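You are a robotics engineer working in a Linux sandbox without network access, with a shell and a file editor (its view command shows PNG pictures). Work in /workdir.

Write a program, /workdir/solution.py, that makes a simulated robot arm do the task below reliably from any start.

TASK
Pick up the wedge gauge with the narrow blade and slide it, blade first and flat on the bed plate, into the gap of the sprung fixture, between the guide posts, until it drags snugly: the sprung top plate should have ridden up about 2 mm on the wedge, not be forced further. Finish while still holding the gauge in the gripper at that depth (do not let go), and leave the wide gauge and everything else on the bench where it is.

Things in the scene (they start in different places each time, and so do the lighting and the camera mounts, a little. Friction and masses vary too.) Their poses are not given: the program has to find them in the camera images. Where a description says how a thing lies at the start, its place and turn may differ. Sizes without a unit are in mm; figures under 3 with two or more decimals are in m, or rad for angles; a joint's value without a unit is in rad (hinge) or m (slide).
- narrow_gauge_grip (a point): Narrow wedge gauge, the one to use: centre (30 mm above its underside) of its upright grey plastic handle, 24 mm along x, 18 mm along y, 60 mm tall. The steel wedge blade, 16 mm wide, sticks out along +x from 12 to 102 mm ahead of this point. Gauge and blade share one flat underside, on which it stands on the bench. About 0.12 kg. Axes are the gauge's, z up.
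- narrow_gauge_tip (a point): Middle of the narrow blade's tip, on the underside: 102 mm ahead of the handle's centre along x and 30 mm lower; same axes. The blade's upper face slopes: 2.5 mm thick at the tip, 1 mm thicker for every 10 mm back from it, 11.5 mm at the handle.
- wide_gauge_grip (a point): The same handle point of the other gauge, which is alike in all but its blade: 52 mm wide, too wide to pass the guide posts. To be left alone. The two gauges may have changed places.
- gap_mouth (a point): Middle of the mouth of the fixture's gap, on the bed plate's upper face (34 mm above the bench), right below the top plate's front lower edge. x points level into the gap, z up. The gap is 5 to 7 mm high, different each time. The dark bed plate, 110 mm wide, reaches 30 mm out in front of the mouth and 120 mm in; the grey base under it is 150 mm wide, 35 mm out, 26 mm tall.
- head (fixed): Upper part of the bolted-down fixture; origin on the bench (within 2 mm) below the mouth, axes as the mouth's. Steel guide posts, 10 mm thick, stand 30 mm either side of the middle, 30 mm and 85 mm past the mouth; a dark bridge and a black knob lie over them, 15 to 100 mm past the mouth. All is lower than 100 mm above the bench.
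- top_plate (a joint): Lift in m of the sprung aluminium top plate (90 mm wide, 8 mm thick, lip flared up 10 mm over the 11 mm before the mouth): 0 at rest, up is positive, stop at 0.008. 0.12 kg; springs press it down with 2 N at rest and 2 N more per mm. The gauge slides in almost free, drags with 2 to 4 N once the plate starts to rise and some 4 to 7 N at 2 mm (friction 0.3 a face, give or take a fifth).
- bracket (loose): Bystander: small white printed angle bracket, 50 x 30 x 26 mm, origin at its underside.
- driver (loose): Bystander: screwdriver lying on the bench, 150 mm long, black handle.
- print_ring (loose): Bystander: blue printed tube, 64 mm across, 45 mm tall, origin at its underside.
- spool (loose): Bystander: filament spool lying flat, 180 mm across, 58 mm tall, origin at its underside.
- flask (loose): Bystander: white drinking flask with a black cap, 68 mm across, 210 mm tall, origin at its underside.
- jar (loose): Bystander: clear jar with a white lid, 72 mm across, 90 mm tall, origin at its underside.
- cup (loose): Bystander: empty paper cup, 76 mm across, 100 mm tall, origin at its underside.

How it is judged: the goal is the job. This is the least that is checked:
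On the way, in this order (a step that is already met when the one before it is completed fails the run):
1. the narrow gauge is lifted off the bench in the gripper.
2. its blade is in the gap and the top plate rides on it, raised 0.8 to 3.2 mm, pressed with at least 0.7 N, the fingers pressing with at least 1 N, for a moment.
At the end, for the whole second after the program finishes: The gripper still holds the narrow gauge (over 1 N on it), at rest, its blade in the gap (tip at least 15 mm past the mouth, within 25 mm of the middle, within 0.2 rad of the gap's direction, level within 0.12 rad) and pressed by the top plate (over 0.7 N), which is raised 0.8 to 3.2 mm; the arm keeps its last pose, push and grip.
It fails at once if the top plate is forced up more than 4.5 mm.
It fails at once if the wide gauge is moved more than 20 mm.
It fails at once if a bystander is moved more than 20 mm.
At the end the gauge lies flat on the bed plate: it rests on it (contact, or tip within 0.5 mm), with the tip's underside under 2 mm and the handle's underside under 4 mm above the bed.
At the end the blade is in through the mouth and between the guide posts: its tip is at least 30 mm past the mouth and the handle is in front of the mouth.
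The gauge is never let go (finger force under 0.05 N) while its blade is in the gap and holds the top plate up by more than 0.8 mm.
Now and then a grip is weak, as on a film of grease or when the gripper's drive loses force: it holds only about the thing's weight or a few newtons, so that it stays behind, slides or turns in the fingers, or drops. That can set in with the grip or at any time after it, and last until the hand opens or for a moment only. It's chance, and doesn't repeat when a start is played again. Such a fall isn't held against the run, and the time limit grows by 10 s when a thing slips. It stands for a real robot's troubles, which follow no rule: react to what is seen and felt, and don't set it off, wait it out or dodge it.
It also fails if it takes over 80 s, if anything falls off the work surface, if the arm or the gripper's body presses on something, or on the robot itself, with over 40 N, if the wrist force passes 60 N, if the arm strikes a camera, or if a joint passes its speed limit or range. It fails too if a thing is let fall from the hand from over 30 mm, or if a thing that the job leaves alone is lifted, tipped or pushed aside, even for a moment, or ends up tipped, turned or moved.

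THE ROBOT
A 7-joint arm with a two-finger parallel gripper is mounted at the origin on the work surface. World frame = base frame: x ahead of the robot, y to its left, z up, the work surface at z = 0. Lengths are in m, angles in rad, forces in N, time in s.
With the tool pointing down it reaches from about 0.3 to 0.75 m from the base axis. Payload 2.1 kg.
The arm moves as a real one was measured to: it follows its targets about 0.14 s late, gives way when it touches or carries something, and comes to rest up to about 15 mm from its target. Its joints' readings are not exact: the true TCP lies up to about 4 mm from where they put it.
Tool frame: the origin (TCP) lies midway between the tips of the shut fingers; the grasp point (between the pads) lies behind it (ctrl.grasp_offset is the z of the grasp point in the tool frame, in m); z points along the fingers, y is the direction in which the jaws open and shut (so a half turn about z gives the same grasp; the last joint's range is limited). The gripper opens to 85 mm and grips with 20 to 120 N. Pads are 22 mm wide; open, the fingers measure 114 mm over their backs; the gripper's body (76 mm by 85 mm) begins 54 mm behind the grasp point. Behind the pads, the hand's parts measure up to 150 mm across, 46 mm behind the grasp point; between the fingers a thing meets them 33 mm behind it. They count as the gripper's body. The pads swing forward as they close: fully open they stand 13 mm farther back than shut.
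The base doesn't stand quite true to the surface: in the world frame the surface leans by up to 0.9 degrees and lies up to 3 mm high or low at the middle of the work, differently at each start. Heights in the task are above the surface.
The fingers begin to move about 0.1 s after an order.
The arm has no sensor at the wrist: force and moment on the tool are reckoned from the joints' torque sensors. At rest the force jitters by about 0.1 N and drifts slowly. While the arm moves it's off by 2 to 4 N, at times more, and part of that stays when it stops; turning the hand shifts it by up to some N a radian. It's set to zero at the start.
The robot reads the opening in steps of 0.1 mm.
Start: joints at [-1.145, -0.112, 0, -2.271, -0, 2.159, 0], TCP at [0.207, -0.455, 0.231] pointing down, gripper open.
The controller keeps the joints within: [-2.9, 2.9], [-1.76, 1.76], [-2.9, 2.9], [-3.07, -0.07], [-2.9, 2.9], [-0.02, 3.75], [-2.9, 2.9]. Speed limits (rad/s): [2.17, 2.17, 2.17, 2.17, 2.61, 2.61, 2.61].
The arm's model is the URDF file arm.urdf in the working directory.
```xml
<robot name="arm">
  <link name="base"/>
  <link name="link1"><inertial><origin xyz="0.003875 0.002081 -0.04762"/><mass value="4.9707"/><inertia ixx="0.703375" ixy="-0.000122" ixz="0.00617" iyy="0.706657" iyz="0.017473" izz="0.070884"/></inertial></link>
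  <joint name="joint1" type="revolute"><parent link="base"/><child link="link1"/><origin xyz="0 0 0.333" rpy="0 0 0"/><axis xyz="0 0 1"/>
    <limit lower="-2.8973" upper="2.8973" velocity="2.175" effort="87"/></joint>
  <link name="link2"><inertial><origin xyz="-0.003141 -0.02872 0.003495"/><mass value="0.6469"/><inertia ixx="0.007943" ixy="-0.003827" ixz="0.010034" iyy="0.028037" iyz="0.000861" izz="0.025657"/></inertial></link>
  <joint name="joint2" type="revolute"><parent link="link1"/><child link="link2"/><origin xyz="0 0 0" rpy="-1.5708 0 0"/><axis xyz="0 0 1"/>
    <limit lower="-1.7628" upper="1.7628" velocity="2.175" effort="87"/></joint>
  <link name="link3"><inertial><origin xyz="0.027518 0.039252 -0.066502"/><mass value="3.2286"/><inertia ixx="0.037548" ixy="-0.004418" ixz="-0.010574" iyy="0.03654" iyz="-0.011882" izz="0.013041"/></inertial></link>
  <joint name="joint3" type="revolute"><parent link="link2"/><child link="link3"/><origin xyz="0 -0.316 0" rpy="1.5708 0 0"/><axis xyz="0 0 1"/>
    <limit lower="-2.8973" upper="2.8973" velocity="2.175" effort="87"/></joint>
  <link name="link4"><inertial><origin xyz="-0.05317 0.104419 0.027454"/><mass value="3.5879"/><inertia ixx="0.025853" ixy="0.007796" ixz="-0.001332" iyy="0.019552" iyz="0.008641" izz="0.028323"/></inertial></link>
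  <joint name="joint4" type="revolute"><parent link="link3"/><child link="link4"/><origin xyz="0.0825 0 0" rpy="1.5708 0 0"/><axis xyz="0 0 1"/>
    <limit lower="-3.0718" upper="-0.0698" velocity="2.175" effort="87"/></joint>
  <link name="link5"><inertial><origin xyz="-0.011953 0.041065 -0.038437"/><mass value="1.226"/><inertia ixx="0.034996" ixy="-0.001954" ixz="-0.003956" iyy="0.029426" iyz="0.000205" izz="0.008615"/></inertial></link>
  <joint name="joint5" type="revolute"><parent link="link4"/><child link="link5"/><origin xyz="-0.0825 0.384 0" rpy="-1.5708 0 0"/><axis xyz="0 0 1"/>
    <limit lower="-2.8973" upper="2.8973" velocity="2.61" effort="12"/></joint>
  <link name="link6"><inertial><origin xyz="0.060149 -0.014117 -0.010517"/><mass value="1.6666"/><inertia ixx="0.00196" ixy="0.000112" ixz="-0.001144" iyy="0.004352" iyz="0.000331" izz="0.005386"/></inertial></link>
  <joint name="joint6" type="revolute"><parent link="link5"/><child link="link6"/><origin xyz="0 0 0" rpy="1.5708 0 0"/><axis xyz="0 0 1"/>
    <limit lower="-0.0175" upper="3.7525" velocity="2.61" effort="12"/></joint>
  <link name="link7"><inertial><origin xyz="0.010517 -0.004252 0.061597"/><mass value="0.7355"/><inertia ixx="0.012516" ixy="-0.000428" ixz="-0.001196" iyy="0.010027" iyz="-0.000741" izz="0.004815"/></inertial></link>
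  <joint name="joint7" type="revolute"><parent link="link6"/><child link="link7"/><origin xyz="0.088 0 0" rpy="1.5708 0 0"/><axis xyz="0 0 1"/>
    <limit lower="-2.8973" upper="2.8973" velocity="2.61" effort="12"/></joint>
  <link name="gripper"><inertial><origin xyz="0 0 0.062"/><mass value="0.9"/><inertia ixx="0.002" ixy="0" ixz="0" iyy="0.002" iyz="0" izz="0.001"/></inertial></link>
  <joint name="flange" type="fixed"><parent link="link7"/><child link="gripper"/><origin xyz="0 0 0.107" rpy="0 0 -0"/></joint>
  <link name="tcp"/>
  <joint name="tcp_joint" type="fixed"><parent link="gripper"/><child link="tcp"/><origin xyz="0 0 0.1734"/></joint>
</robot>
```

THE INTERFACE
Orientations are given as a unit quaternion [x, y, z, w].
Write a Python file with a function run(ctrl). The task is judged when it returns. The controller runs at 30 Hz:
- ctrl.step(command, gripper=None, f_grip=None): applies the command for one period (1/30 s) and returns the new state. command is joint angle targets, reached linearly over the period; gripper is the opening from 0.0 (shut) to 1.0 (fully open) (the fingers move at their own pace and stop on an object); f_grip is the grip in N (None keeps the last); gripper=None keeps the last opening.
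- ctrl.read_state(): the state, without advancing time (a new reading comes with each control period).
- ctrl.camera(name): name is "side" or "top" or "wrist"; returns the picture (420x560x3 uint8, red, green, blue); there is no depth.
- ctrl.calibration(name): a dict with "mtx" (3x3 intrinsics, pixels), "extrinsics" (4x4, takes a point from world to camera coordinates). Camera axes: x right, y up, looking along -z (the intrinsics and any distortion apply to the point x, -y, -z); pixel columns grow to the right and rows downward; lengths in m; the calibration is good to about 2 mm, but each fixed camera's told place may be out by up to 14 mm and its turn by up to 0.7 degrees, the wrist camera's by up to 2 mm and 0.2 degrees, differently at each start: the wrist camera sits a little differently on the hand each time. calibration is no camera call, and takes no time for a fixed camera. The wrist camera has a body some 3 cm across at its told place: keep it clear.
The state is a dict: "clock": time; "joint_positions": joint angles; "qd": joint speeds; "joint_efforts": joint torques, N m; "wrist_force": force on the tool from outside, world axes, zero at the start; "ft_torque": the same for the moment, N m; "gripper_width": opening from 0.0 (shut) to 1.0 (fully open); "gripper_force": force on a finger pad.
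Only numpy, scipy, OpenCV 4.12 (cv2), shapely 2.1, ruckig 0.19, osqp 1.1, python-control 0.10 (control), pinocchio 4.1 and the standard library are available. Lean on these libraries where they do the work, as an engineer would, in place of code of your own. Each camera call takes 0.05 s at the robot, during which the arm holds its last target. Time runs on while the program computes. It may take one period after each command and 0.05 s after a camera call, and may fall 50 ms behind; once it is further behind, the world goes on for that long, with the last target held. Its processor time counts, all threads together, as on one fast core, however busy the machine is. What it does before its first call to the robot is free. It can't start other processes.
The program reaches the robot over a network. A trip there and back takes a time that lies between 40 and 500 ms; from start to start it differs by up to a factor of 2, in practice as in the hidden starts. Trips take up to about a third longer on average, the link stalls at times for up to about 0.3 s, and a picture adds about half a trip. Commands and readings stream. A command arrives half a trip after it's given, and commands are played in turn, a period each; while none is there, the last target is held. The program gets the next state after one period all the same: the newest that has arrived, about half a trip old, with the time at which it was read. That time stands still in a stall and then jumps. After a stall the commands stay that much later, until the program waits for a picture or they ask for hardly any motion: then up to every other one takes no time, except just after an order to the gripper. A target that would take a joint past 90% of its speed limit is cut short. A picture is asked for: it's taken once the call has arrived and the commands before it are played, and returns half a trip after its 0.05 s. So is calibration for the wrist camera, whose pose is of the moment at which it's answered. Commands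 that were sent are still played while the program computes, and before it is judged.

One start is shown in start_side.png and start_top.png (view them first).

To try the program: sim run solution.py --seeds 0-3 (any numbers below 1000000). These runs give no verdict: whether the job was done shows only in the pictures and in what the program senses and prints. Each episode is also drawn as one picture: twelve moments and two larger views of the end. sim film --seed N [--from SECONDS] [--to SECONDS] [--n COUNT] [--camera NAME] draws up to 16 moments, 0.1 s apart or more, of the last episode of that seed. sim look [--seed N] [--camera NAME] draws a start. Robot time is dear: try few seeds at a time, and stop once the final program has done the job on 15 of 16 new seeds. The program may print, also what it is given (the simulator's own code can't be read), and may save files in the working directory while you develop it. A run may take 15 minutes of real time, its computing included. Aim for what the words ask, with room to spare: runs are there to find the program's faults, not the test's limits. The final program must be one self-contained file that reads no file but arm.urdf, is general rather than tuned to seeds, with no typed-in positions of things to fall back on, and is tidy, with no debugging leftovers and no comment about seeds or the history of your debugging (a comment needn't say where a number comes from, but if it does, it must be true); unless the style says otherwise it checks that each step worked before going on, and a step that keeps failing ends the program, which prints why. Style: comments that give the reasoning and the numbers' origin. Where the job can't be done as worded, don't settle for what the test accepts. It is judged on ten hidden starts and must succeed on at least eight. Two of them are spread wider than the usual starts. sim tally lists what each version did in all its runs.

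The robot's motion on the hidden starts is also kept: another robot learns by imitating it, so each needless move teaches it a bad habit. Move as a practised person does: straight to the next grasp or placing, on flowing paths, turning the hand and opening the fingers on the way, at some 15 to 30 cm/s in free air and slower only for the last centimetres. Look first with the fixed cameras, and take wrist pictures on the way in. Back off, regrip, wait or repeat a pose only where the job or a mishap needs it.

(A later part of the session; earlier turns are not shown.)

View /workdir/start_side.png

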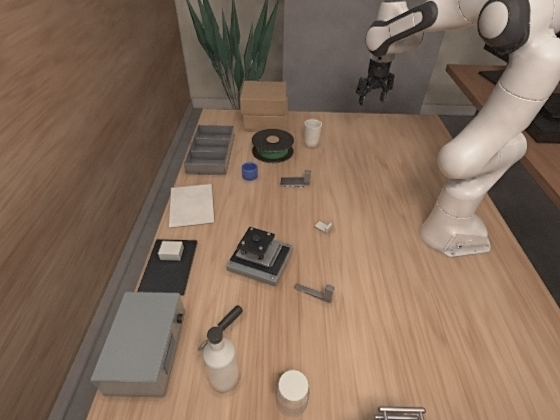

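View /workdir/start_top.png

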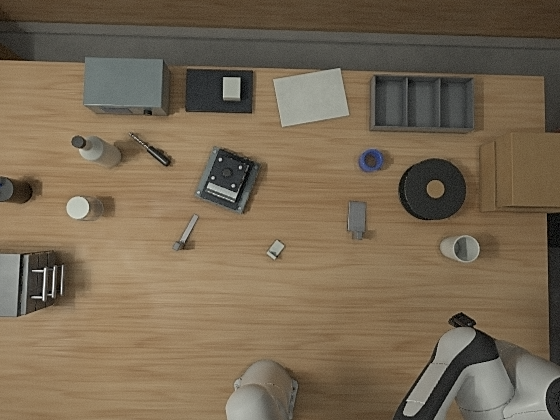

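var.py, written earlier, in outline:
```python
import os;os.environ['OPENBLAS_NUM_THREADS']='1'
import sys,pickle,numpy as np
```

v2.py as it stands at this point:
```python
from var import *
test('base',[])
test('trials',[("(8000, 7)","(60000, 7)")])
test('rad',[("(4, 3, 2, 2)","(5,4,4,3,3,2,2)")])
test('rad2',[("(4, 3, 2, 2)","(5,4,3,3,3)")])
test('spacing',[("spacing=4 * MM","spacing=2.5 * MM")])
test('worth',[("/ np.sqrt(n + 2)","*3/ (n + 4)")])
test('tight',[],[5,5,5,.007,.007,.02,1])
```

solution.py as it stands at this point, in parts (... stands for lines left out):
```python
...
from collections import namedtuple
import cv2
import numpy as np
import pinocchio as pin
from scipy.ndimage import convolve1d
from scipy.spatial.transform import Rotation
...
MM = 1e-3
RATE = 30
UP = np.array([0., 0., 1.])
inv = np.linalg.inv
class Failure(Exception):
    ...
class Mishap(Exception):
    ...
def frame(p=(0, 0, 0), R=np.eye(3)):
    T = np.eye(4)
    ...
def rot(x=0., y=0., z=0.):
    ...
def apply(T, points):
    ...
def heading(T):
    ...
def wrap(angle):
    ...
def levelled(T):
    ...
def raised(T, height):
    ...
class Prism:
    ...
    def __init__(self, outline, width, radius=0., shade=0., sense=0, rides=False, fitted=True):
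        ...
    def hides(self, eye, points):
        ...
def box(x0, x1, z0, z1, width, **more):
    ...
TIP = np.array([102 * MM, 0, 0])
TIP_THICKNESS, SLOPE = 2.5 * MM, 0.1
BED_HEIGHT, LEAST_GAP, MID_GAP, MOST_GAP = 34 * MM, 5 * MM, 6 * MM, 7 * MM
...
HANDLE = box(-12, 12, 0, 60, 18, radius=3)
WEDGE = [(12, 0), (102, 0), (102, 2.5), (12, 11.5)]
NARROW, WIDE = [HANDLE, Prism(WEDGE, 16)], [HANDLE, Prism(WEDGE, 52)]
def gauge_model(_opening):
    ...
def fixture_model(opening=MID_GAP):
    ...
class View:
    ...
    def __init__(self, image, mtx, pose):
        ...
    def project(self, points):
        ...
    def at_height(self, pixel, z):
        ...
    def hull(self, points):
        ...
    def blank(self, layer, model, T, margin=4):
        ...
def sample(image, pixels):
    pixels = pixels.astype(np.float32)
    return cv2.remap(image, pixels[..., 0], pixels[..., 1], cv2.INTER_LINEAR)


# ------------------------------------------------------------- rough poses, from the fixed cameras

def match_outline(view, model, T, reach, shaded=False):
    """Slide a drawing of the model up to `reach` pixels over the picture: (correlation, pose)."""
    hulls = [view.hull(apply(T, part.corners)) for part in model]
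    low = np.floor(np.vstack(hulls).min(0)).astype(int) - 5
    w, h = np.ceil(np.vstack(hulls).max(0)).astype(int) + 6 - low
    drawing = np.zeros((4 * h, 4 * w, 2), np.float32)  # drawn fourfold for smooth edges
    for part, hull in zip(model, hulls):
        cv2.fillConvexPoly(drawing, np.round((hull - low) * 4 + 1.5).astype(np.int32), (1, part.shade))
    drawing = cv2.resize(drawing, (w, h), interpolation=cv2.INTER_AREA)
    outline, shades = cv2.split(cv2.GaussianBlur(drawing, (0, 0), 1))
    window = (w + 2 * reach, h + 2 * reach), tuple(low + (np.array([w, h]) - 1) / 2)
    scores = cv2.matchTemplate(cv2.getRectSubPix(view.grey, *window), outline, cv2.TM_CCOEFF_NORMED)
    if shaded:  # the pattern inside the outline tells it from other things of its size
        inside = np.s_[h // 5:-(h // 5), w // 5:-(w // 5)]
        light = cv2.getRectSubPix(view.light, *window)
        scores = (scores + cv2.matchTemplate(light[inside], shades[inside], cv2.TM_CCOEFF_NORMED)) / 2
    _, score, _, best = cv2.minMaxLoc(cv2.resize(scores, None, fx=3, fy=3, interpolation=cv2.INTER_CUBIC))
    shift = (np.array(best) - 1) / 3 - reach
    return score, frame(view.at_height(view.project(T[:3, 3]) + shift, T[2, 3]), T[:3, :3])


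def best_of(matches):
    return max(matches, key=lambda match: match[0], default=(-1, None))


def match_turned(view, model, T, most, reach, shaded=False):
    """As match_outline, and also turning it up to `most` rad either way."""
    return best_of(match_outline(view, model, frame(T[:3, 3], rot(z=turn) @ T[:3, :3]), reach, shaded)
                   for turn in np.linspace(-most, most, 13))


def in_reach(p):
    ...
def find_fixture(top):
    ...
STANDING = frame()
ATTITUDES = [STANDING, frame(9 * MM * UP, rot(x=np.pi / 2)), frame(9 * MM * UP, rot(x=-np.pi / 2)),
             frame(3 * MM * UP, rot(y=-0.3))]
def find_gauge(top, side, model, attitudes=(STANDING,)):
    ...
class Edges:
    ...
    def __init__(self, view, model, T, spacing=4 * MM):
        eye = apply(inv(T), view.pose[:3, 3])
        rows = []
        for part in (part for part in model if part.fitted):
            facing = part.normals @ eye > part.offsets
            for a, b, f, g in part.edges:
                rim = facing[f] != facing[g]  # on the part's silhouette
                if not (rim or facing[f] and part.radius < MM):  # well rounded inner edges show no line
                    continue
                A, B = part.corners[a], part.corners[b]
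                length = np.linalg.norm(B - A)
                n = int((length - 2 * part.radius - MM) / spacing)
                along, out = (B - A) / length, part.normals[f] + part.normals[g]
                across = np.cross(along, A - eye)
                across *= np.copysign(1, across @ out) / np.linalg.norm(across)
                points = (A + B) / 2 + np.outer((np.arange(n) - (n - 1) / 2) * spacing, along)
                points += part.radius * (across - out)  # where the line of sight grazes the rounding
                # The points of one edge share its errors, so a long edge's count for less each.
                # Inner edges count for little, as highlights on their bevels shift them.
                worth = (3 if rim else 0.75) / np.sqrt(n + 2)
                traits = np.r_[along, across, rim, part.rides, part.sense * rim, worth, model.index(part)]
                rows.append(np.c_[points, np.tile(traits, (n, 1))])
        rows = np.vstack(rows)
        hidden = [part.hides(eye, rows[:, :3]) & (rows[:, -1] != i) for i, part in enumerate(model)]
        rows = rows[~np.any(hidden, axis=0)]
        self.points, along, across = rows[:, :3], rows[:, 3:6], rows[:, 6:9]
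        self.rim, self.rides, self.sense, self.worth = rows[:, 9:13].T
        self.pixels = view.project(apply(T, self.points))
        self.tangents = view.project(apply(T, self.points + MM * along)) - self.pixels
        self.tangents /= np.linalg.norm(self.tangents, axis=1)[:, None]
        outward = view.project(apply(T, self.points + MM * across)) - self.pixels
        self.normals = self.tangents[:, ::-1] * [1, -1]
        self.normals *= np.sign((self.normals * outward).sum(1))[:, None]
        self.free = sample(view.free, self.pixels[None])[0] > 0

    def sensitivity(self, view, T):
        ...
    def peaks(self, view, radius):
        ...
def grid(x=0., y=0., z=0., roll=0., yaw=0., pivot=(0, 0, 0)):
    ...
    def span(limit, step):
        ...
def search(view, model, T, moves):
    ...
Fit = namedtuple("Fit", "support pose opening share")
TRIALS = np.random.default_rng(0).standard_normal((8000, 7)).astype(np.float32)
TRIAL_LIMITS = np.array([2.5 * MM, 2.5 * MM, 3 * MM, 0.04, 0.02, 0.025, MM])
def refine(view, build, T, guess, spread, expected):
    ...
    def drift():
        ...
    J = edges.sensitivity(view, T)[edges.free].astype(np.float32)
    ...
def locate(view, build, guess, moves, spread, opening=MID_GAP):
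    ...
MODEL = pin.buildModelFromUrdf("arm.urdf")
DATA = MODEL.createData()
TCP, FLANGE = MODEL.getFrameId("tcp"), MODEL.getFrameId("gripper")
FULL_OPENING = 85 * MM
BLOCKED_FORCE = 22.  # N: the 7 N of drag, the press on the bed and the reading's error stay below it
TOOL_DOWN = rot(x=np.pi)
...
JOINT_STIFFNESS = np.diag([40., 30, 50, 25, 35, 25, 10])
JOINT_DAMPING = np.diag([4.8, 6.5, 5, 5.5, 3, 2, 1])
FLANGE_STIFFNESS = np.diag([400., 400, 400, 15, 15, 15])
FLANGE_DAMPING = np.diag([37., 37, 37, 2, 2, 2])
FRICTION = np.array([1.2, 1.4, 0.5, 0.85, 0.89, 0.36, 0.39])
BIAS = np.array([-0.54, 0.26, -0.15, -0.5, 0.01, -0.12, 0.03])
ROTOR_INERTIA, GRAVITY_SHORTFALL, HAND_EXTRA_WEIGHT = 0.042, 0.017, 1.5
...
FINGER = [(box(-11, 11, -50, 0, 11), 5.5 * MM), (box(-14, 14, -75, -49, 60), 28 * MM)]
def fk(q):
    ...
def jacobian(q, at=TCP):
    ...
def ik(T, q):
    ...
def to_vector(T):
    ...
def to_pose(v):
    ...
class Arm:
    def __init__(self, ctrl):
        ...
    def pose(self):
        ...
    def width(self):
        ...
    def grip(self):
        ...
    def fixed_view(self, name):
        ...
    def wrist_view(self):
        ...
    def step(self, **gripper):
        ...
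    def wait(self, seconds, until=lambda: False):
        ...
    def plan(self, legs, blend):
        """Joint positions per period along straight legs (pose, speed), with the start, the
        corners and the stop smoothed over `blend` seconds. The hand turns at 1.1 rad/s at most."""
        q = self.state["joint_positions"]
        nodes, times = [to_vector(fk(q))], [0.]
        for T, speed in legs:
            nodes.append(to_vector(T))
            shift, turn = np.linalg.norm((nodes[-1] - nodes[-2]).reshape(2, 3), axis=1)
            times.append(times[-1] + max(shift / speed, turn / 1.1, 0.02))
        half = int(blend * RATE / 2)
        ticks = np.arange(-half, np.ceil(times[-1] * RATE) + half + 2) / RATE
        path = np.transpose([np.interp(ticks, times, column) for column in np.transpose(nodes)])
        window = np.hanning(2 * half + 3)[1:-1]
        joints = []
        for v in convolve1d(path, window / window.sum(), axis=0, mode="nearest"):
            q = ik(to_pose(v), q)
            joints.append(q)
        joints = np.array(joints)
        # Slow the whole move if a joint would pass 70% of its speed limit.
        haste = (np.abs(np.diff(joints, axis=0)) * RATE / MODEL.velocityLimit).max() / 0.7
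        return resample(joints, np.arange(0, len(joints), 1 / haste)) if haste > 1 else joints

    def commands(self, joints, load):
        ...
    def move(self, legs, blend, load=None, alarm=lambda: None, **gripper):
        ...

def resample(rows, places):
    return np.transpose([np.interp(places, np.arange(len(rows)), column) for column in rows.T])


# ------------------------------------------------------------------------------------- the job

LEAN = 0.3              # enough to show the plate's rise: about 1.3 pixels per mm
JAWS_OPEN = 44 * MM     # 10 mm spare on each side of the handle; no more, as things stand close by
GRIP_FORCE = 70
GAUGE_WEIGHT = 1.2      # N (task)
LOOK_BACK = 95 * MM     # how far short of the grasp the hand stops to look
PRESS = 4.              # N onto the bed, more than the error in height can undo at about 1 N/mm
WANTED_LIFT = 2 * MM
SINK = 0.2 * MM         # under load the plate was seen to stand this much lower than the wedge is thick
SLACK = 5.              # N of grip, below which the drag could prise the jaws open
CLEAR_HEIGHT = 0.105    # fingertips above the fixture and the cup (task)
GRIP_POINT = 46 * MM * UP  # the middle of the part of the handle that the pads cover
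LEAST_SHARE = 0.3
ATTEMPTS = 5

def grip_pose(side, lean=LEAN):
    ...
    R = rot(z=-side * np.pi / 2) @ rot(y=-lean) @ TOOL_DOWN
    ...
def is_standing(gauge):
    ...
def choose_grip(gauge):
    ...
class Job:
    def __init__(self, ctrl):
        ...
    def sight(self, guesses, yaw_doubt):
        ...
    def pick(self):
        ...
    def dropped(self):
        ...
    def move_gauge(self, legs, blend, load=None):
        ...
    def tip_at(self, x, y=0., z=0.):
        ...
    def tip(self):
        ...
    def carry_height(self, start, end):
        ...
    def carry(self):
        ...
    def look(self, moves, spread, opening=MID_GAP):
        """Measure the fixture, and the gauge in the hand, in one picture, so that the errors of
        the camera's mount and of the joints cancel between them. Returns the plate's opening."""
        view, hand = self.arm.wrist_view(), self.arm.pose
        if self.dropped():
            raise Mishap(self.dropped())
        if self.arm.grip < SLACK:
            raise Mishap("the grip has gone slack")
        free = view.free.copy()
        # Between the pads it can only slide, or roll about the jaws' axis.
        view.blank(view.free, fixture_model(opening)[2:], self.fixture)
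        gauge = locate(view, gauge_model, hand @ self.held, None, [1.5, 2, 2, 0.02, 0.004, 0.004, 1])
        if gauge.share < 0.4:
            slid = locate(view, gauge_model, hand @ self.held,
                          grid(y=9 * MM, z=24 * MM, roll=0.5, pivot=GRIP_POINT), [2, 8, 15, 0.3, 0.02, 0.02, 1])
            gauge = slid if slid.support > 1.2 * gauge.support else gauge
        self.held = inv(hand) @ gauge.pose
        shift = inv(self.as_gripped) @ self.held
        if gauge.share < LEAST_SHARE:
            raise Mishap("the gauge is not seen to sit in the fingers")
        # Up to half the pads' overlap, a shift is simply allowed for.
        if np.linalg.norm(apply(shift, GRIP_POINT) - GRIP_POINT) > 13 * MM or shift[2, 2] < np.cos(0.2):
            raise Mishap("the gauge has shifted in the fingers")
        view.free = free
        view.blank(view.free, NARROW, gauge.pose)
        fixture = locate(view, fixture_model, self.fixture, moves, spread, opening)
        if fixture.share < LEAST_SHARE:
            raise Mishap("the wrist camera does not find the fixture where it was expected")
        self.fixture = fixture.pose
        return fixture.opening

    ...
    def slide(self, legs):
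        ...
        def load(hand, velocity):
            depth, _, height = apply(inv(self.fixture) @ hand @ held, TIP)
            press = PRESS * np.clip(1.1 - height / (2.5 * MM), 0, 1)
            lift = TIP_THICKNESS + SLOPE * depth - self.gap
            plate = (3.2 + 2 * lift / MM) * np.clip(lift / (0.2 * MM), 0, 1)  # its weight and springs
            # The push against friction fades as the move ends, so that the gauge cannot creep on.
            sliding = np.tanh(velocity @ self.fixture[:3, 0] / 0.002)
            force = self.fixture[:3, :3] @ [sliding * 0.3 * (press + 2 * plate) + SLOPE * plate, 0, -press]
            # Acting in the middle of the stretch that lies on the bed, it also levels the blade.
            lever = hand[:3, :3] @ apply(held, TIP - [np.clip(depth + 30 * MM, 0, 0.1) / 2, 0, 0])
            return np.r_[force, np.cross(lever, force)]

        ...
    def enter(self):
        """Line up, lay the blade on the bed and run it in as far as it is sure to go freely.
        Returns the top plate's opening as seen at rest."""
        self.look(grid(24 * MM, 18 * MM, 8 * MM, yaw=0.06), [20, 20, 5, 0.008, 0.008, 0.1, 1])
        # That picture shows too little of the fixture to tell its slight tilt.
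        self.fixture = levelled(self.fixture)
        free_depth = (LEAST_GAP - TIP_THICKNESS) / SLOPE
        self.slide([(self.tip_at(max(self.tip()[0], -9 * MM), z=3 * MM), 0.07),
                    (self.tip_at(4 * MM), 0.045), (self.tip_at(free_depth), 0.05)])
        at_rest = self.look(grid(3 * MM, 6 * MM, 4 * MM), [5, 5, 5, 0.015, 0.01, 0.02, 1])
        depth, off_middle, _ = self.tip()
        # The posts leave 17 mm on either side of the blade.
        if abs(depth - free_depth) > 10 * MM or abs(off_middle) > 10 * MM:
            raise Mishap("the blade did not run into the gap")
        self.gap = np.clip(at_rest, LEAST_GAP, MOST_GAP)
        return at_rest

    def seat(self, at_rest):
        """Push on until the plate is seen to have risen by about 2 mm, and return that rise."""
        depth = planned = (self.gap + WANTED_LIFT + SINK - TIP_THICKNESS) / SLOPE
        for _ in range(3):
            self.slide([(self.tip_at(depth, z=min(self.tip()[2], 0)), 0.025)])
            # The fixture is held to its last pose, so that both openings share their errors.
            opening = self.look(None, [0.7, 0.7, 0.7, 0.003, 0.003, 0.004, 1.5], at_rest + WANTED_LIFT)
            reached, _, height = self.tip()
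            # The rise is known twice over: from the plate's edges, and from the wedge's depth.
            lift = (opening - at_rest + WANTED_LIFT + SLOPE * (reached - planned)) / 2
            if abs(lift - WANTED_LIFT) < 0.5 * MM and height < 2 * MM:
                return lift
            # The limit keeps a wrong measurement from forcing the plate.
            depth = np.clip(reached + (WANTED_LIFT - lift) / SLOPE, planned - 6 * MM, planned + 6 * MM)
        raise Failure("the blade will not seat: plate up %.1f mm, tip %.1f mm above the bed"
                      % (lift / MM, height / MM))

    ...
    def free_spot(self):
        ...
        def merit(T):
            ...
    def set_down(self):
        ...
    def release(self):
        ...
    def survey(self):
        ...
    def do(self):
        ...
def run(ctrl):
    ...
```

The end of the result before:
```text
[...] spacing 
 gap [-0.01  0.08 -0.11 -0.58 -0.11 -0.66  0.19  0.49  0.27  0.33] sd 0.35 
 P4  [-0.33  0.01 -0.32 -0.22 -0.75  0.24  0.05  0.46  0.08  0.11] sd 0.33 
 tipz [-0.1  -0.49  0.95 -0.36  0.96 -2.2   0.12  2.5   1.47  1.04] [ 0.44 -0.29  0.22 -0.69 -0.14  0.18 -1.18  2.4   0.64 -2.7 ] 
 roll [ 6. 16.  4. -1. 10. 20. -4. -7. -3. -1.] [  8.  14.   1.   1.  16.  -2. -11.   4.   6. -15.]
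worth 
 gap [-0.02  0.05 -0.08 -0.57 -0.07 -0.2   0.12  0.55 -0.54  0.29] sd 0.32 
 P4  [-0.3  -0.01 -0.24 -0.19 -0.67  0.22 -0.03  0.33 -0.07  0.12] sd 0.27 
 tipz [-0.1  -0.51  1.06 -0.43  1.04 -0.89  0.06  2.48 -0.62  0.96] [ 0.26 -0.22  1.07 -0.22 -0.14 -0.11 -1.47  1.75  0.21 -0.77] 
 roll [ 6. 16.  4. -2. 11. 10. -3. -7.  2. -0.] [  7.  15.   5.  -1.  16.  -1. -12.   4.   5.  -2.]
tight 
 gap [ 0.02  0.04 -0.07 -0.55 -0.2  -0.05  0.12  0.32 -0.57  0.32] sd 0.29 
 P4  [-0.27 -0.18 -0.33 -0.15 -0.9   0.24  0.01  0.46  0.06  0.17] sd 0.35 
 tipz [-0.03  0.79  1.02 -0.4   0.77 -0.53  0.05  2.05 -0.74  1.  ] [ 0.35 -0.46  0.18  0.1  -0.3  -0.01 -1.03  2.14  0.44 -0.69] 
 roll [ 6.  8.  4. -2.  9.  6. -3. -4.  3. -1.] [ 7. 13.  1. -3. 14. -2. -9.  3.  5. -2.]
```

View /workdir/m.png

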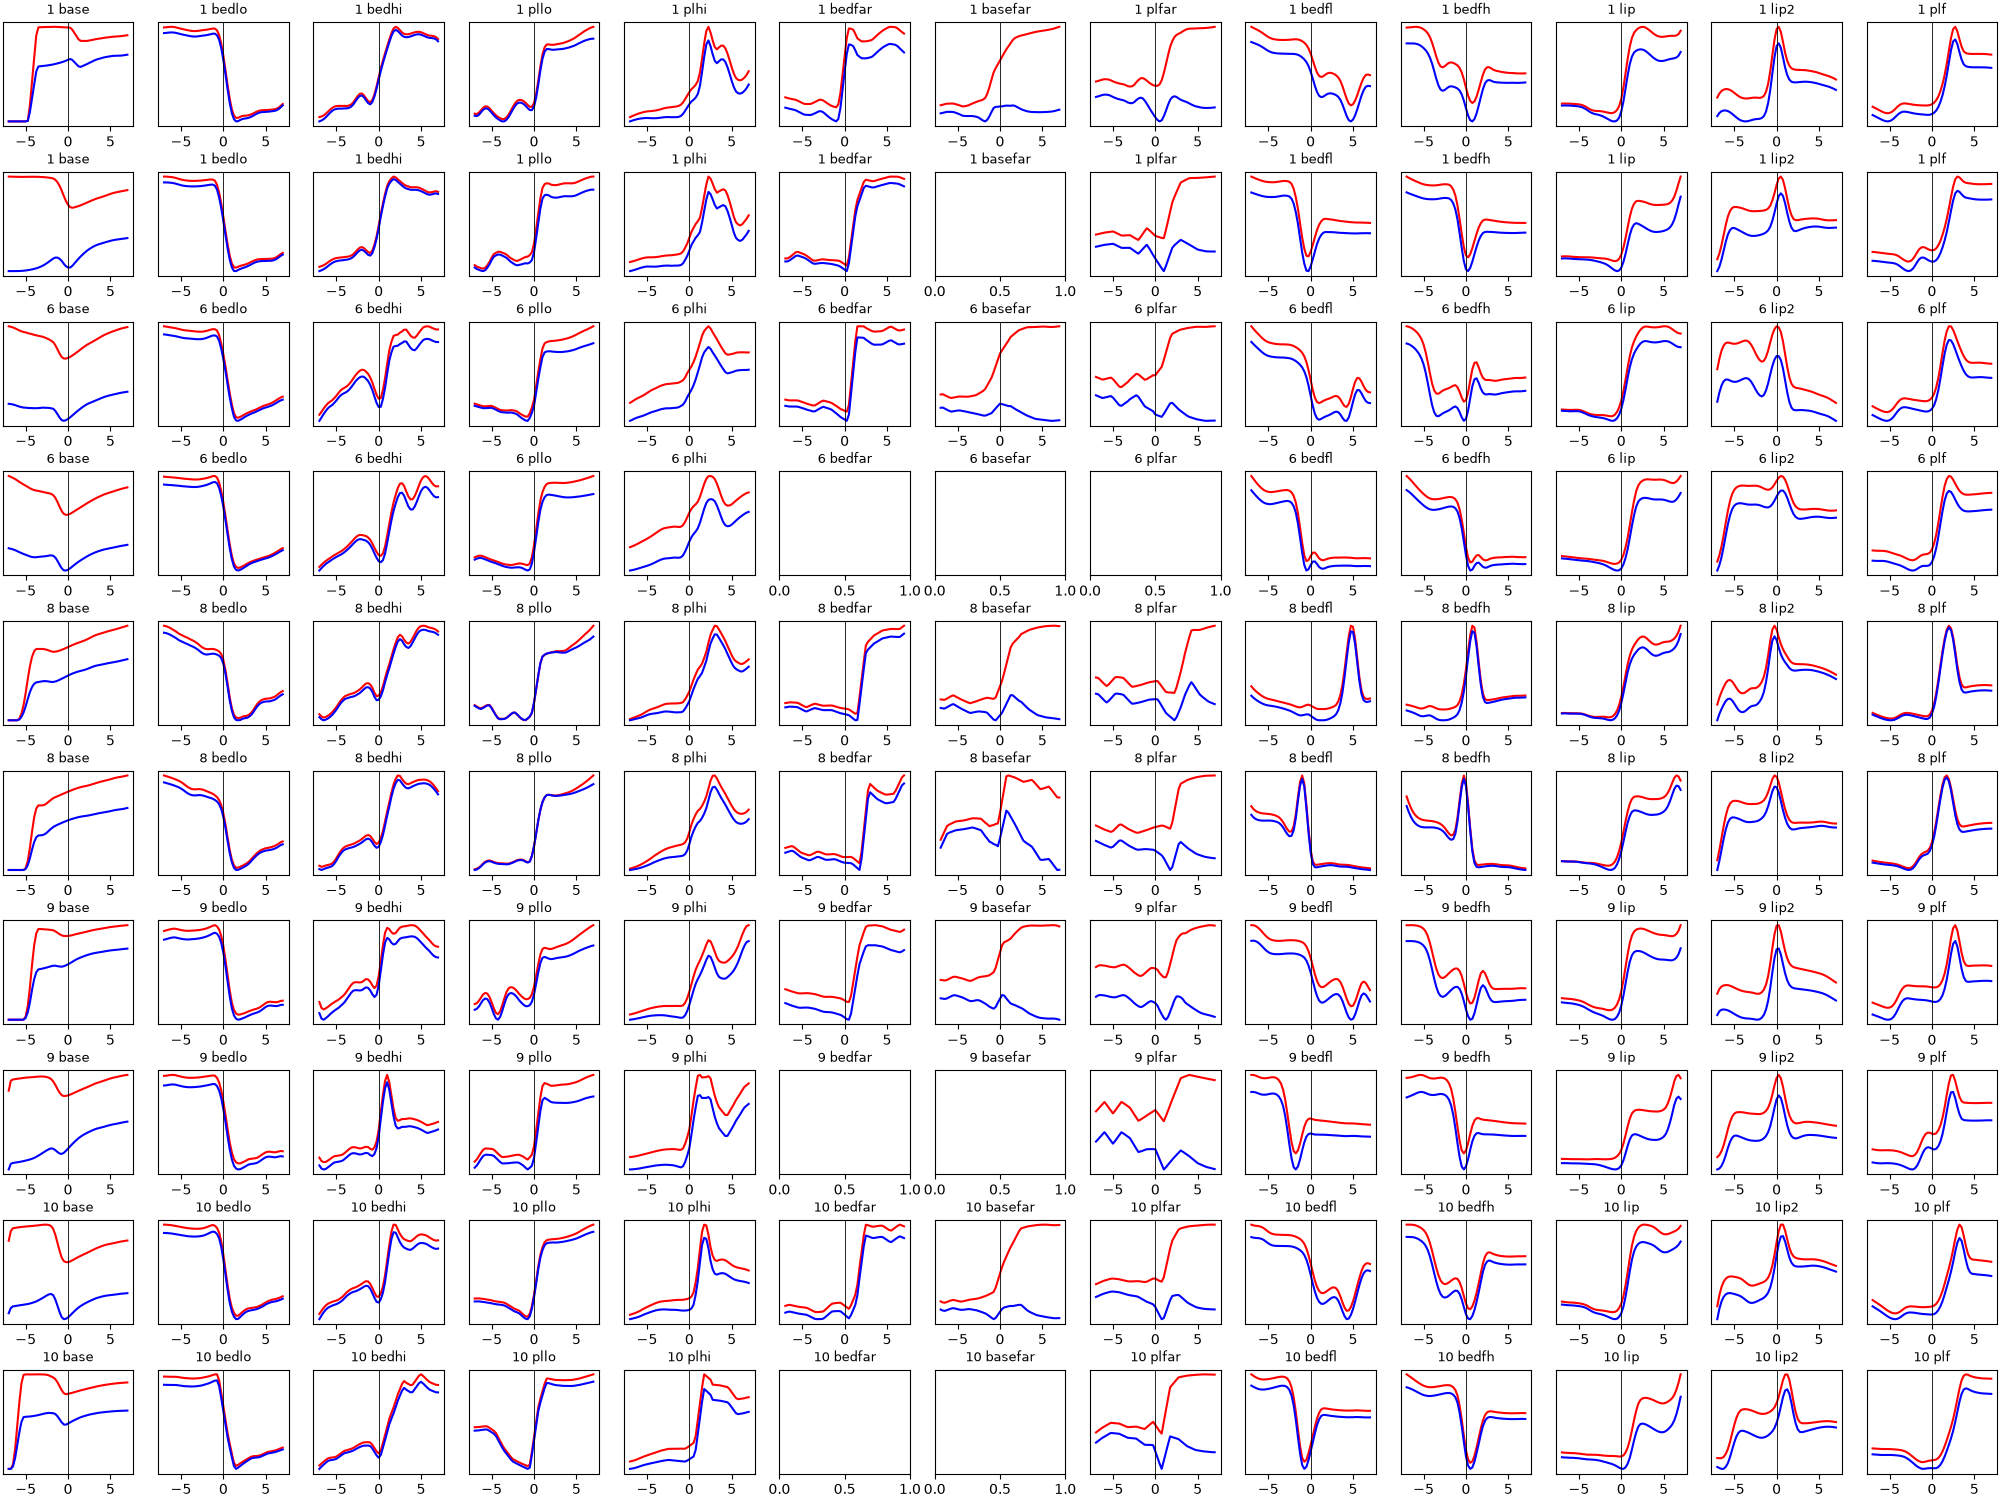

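```bash
cd /workdir; cat > v2.py <<'E'
from var import *
se=("part.sense * rim","part.sense * rim * (part.sense < 0 or out[2] < 0)");rad=("(4, 3, 2, 2)","(5,4,3,3,3)")
far=("worth = (3 if rim else 0.75)","worth = (0.75 if part.rides and out[2]>0 else 3 if rim else 0.75)")
test('se',[se]);test('se rad',[se,rad]);test('far',[se,rad,far]);test('far t',[se,rad,far],[5,5,5,.008,.008,.02,1])
test('r1.5',[se,rad,far,("radius=2,","radius=1.5,")],[5,5,5,.008,.008,.02,1])
test('r2.5',[se,rad,far,("radius=2,","radius=2.5,")],[5,5,5,.008,.008,.02,1])
test('se t',[se,rad],[5,5,5,.008,.008,.02,1])
test('nobev',[se,rad,("radius=0.4","radius=0")],[5,5,5,.008,.008,.02,1])
E
python3 v2.py
```

```text
se 
 gap [ 0.03  0.03 -0.06 -0.25 -0.05  0.06  0.34  0.05 -0.36  0.56] sd 0.25 
 P4  [-0.16  0.   -0.21 -0.23 -0.47  0.17  0.03  0.36  0.11  0.12] sd 0.23 
 tipz [-0.07 -0.51  0.79 -0.6   0.91 -0.69 -0.11 -0.29 -0.67  1.07] [ 0.29 -0.42  0.14 -0.73 -0.19 -1.09 -1.16 -0.86 -1.39 -1.5 ] 
 roll [ 6. 16.  3. -2. 11.  6. -5. -7.  0. -3.] [  6.  15.   0.   0.  17.  -8. -11. -17.  -6.  -7.]
se rad 
 gap [ 0.1  -0.03 -0.01 -0.25 -0.05  0.17  0.34  0.08 -0.21  0.56] sd 0.23 
 P4  [-0.17  0.06 -0.23 -0.32 -0.46  0.1  -0.    0.25 -0.22  0.01] sd 0.21 
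 tipz [-0.25 -0.5   1.09 -0.63  0.67 -0.92 -0.19 -0.32 -0.93  0.73] [ 0.   -0.4   0.15 -0.88 -0.22 -1.22 -1.22 -1.09 -2.83 -1.81] 
 roll [ 5. 15.  5. -3. 10.  8. -5. -6.  0. -3.] [  4.  14.   0.   0.  17.  -8. -10. -14.  -9.  -6.]
far 
 gap [-0.01 -0.12 -0.09 -0.46 -0.19 -0.06  0.21 -0.01 -0.26  0.34] sd 0.21 
 P4  [-0.23 -0.01 -0.24 -0.23 -0.57  0.09 -0.    0.14 -0.14  0.02] sd 0.20 
 tipz [-0.21 -0.37  1.1  -0.51  0.77 -1.09 -0.11  1.5   0.22  0.75] [ 0.1  -0.37  0.16 -0.57 -0.22 -1.09 -1.22 -1.16 -2.84 -1.77] 
 roll [ 6. 15.  5. -3. 10. 11. -4. -0.  4. -1.] [  6.  14.   0.  -0.  16.  -7. -10. -13. -10.  -6.]
far t 
 gap [-0.01 -0.28 -0.08 -0.44 -0.24  0.19  0.2  -0.02 -0.25  0.33] sd 0.23 
 P4  [-0.19 -0.18 -0.24 -0.21 -0.74  0.06 -0.07 -0.16 -0.23 -0.01] sd 0.20 
 tipz [-0.17 -0.79  1.13 -0.47  0.63 -0.55 -0.15  1.49  0.1   0.74] [ 0.11 -0.55  0.2  -0.52 -0.45 -0.95 -1.18 -1.58 -2.92 -1.85] 
 roll [ 6. 11.  5. -2.  9.  5. -3. -0.  3. -1.] [ 5. 12.  0. -1. 14. -5. -8. -9. -9. -5.]
r1.5 
 gap [ 0.17 -0.23  0.02 -0.36 -0.03  0.22  0.4   0.12  0.01  0.49] sd 0.25 
 P4  [-0.08  0.05 -0.09 -0.1  -0.56  0.13  0.06 -0.22 -0.09  0.07] sd 0.19 
 tipz [ 0.38 -0.62  1.52 -0.19  1.16 -0.28  0.47  1.9   0.97  1.25] [ 0.5   0.07  0.69 -0.22  0.   -0.8  -0.88 -1.69 -2.48 -1.72] 
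 roll [ 5. 12.  4. -2.  9.  7. -4. -0.  3. -2.] [  4.  12.  -0.   0.  15.  -7.  -9.  -6. -10.  -8.]
r2.5 
 gap [-0.11 -0.33 -0.18 -0.47 -0.4   0.17  0.01 -0.16 -0.39  0.17] sd 0.22 
 P4  [-0.29 -0.3  -0.39 -0.33 -0.88 -0.01 -0.19  0.11 -0.15 -0.12] sd 0.25 
 tipz [-0.53 -0.92  0.78 -0.7   0.16 -0.67 -0.6   1.02 -0.35  0.22] [-0.24 -0.92 -0.29 -0.86 -0.87 -1.2  -1.47 -0.09 -1.98 -2.1 ] 
 roll [ 6. 10.  5. -3.  8.  5. -3.  0.  3. -1.] [ 6. 11.  1. -2. 14. -4. -7. -3. -3. -4.]
se t 
 gap [ 0.11 -0.14 -0.02 -0.26 -0.11  0.33  0.32  0.4  -0.21  0.55] sd 0.27 
 P4  [-0.14 -0.05 -0.23 -0.28 -0.59  0.08 -0.07 -0.07 -0.27  0.01] sd 0.18 
 tipz [-0.2  -0.88  1.08 -0.58  0.51 -0.52 -0.23  1.54 -0.95  0.72] [ 0.02 -0.63  0.18 -0.8  -0.46 -1.26 -1.19 -1.6  -2.88 -1.89] 
 roll [ 5. 12.  4. -2.  9.  4. -4. -3.  0. -3.] [  4.  12.   0.   1.  15.  -7.  -8. -10.  -9.  -6.]
nobev 
 gap [ 0.22 -0.09  0.05 -0.28 -0.02  0.46  0.1   0.75 -0.09  0.39] sd 0.29 
 P4  [-0.2  -0.2  -0.23 -0.27 -0.63  0.07 -0.27 -0.   -0.3  -0.09] sd 0.18 
 tipz [-0.25 -0.67  1.13 -0.55  0.41 -0.2  -0.38  2.98 -0.4   0.44] [ 0.03 -0.67  0.25 -0.64 -0.48 -1.17 -1.55 -1.29 -2.92 -1.9 ] 
 roll [  7.  10.   5.  -5.   8.   4.  -1. -10.   0.   0.] [ 8. 10.  2. -2. 13. -3. -5. -9. -7. -2.]
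```

```bash
cd /workdir; python3 - <<'E'
s=open('solution.py').read()
def rep(a,b):
    global s
    assert a in s,a
    s=s.replace(a,b)
a=s.index("                # The points of one edge share");b=s.index("                rows.append(np.c_[points")
s=s[:a]+'''                # Highlights on their bevels shift the inner edges, and the plate's upper rim lies
                # against wood or base, brighter or darker: both count for little. The points of
                # one edge share its errors, so those of a long edge count for less each.
                sure = rim and not (part.rides and out[2] > 0)
                worth = (3 if sure else 0.75) / np.sqrt(n + 2)
                traits = np.r_[along, across, rim, part.rides, part.sense * sure, worth, model.index(part)]
'''+s[b:]
rep("(4, 3, 2, 2)","(5, 4, 3, 3, 3)")
rep("[5, 5, 5, 0.015, 0.01, 0.02, 1]","[5, 5, 5, 0.012, 0.01, 0.02, 1]")
rep("[1.5, 2, 2, 0.02, 0.004, 0.004, 1]","[1.5, 2, 2, 0.008, 0.004, 0.004, 1]")
rep("LEAN = 0.3              # enough to show the plate's rise: about 1.3 pixels per mm","LEAN = 0.27             # shows the plate's rise (over a pixel per mm) and keeps the base in view")
rep("SINK = 0.2 * MM         # under load the plate was seen to stand this much lower than the wedge is thick","SINK = 0.1 * MM         # under load, the plate was seen about this much lower than the wedge is thick")
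rep('''            depth, _, height = apply(inv(self.fixture) @ hand @ held, TIP)
            press = PRESS * np.clip(1.1 - height / (2.5 * MM), 0, 1)
''','''            depth = apply(inv(self.fixture) @ hand @ held, TIP)[0]
            press = PRESS * np.clip(0.5 + depth / (10 * MM), 0, 1)  # the tip lands at the mouth
''')
rep("height < 2 * MM:","height < 2.5 * MM:")
rep('''        window = np.hanning''','''        # A straight line past the base would fold the elbow to its stop, so the path bows outward.
        least = min(0.4, np.hypot(*nodes[0][:2]), np.hypot(*nodes[-1][:2]))
        if len(legs) <= 2 and blend > 0.6:
            path[:, :2] *= np.maximum(least / np.hypot(path[:, 0], path[:, 1]), 1)[:, None]
        window = np.hanning''')
rep('''        least = min(0.4, np.hypot(*nodes[0][:2]), np.hypot(*nodes[-1][:2]))
        if len(legs) <= 2 and blend > 0.6:
            path[:, :2] *= np.maximum(least / np.hypot(path[:, 0], path[:, 1]), 1)[:, None]
''','''        least = min(0.4, *(np.hypot(node[0], node[1]) for node in nodes))
        path[:, :2] *= np.maximum(least / np.hypot(path[:, 0], path[:, 1]), 1)[:, None]
''')
rep("shaded=False):\n    \"\"\"As match","):\n    \"\"\"As match");rep("reach, ):","reach):");rep("@ T[:3, :3]), reach, shaded)\n","@ T[:3, :3]), reach)\n")
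open('solution.py','w').write(s)
E
cat > kin.py <<'E'
from solution import *
import collections
np.set_printoptions(precision=2,suppress=True)
rng=np.random.default_rng(1);fails=[];worst=[]
q0=np.array([-1.145,-.112,0,-2.271,0,2.159,0])
for n in range(400):
    F=frame([rng.uniform(.46,.72),rng.uniform(-.22,.22),.034],rot(z=rng.uniform(-.55,.55)))
    G=frame([rng.uniform(.34,.6),rng.choice([-1,1])*rng.uniform(.1,.42),0],rot(z=rng.uniform(-.85,.85)))
    pts=apply(inv(F)@G,[[x,0,0] for x in np.linspace(-.012,.102,8)])
    if np.any((abs(pts[:,1])<.1)&(pts[:,0]>-.06)&(pts[:,0]<.15)):continue
    a=Arm.__new__(Arm);a.state={'joint_positions':q0.copy()};P=[]
    def mv(legs,blend,*x,**k):
        J=a.plan(legs,blend);a.state['joint_positions']=J[-1];P.append(J)
    a.move=mv;j=Job.__new__(Job);j.arm=a;j.fixture=F;j.wide=None if n%2 else frame([2,2,0]);j.bench=0;j.top_error=np.zeros(3)
    try:
        g=choose_grip(G);mv([(G@g@frame([0,0,-LOOK_BACK]),.3)],.7);mv([(G@g,.1)],.4);j.held=inv(g);j.carry();mv([(j.tip_at(.066)@g,.05)],.4)
    except Failure as e: fails.append(1);print(len(P),F[:2,3],round(heading(F),2),G[:2,3],round(heading(G),2),e);continue
    # clearance of the blade from the head
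    c=1
    for q in P[2]:
        p=apply(inv(F)@fk(q)@j.held,[[x,y,0] for x in (-.012,.03,.07,.102) for y in(-.008,.008)]);d=np.hypot(np.maximum(np.maximum(-.011-p[:,0],p[:,0]-.1),0),np.maximum(abs(p[:,1])-.045,0));c=min(c,d.min())
    Q=np.vstack(P);worst.append([c*1e3,Q[:,3].min(),abs(Q[:,6]).max(),Q[:,5].max(),len(P[2])/30])
    if c<.004:print('close',c,apply(inv(F)@G,TIP),heading(inv(F)@G))
w=np.array(worst);print(len(w),len(fails),w.min(0),w.max(0))
E
python3 kin.py
```

```text
0 [0.58 0.17] -0.2 [0.35 0.12] -0.69 the hand cannot reach [ 0.34 -0.01  0.14] as it must be turned
0 [ 0.68 -0.04] -0.39 [ 0.34 -0.17] 0.78 the hand cannot reach [ 0.32 -0.17  0.13] as it must be turned
0 [0.59 0.05] 0.24 [0.36 0.12] -0.8 the hand cannot reach [0.35 0.07 0.13] as it must be turned
0 [ 0.64 -0.03] -0.29 [0.34 0.17] -0.84 the hand cannot reach [0.35 0.09 0.14] as it must be turned
355 4 [ 7.   -2.98  1.02  2.38  1.4 ] [ 7.   -2.28  2.83  3.14  4.07]
```

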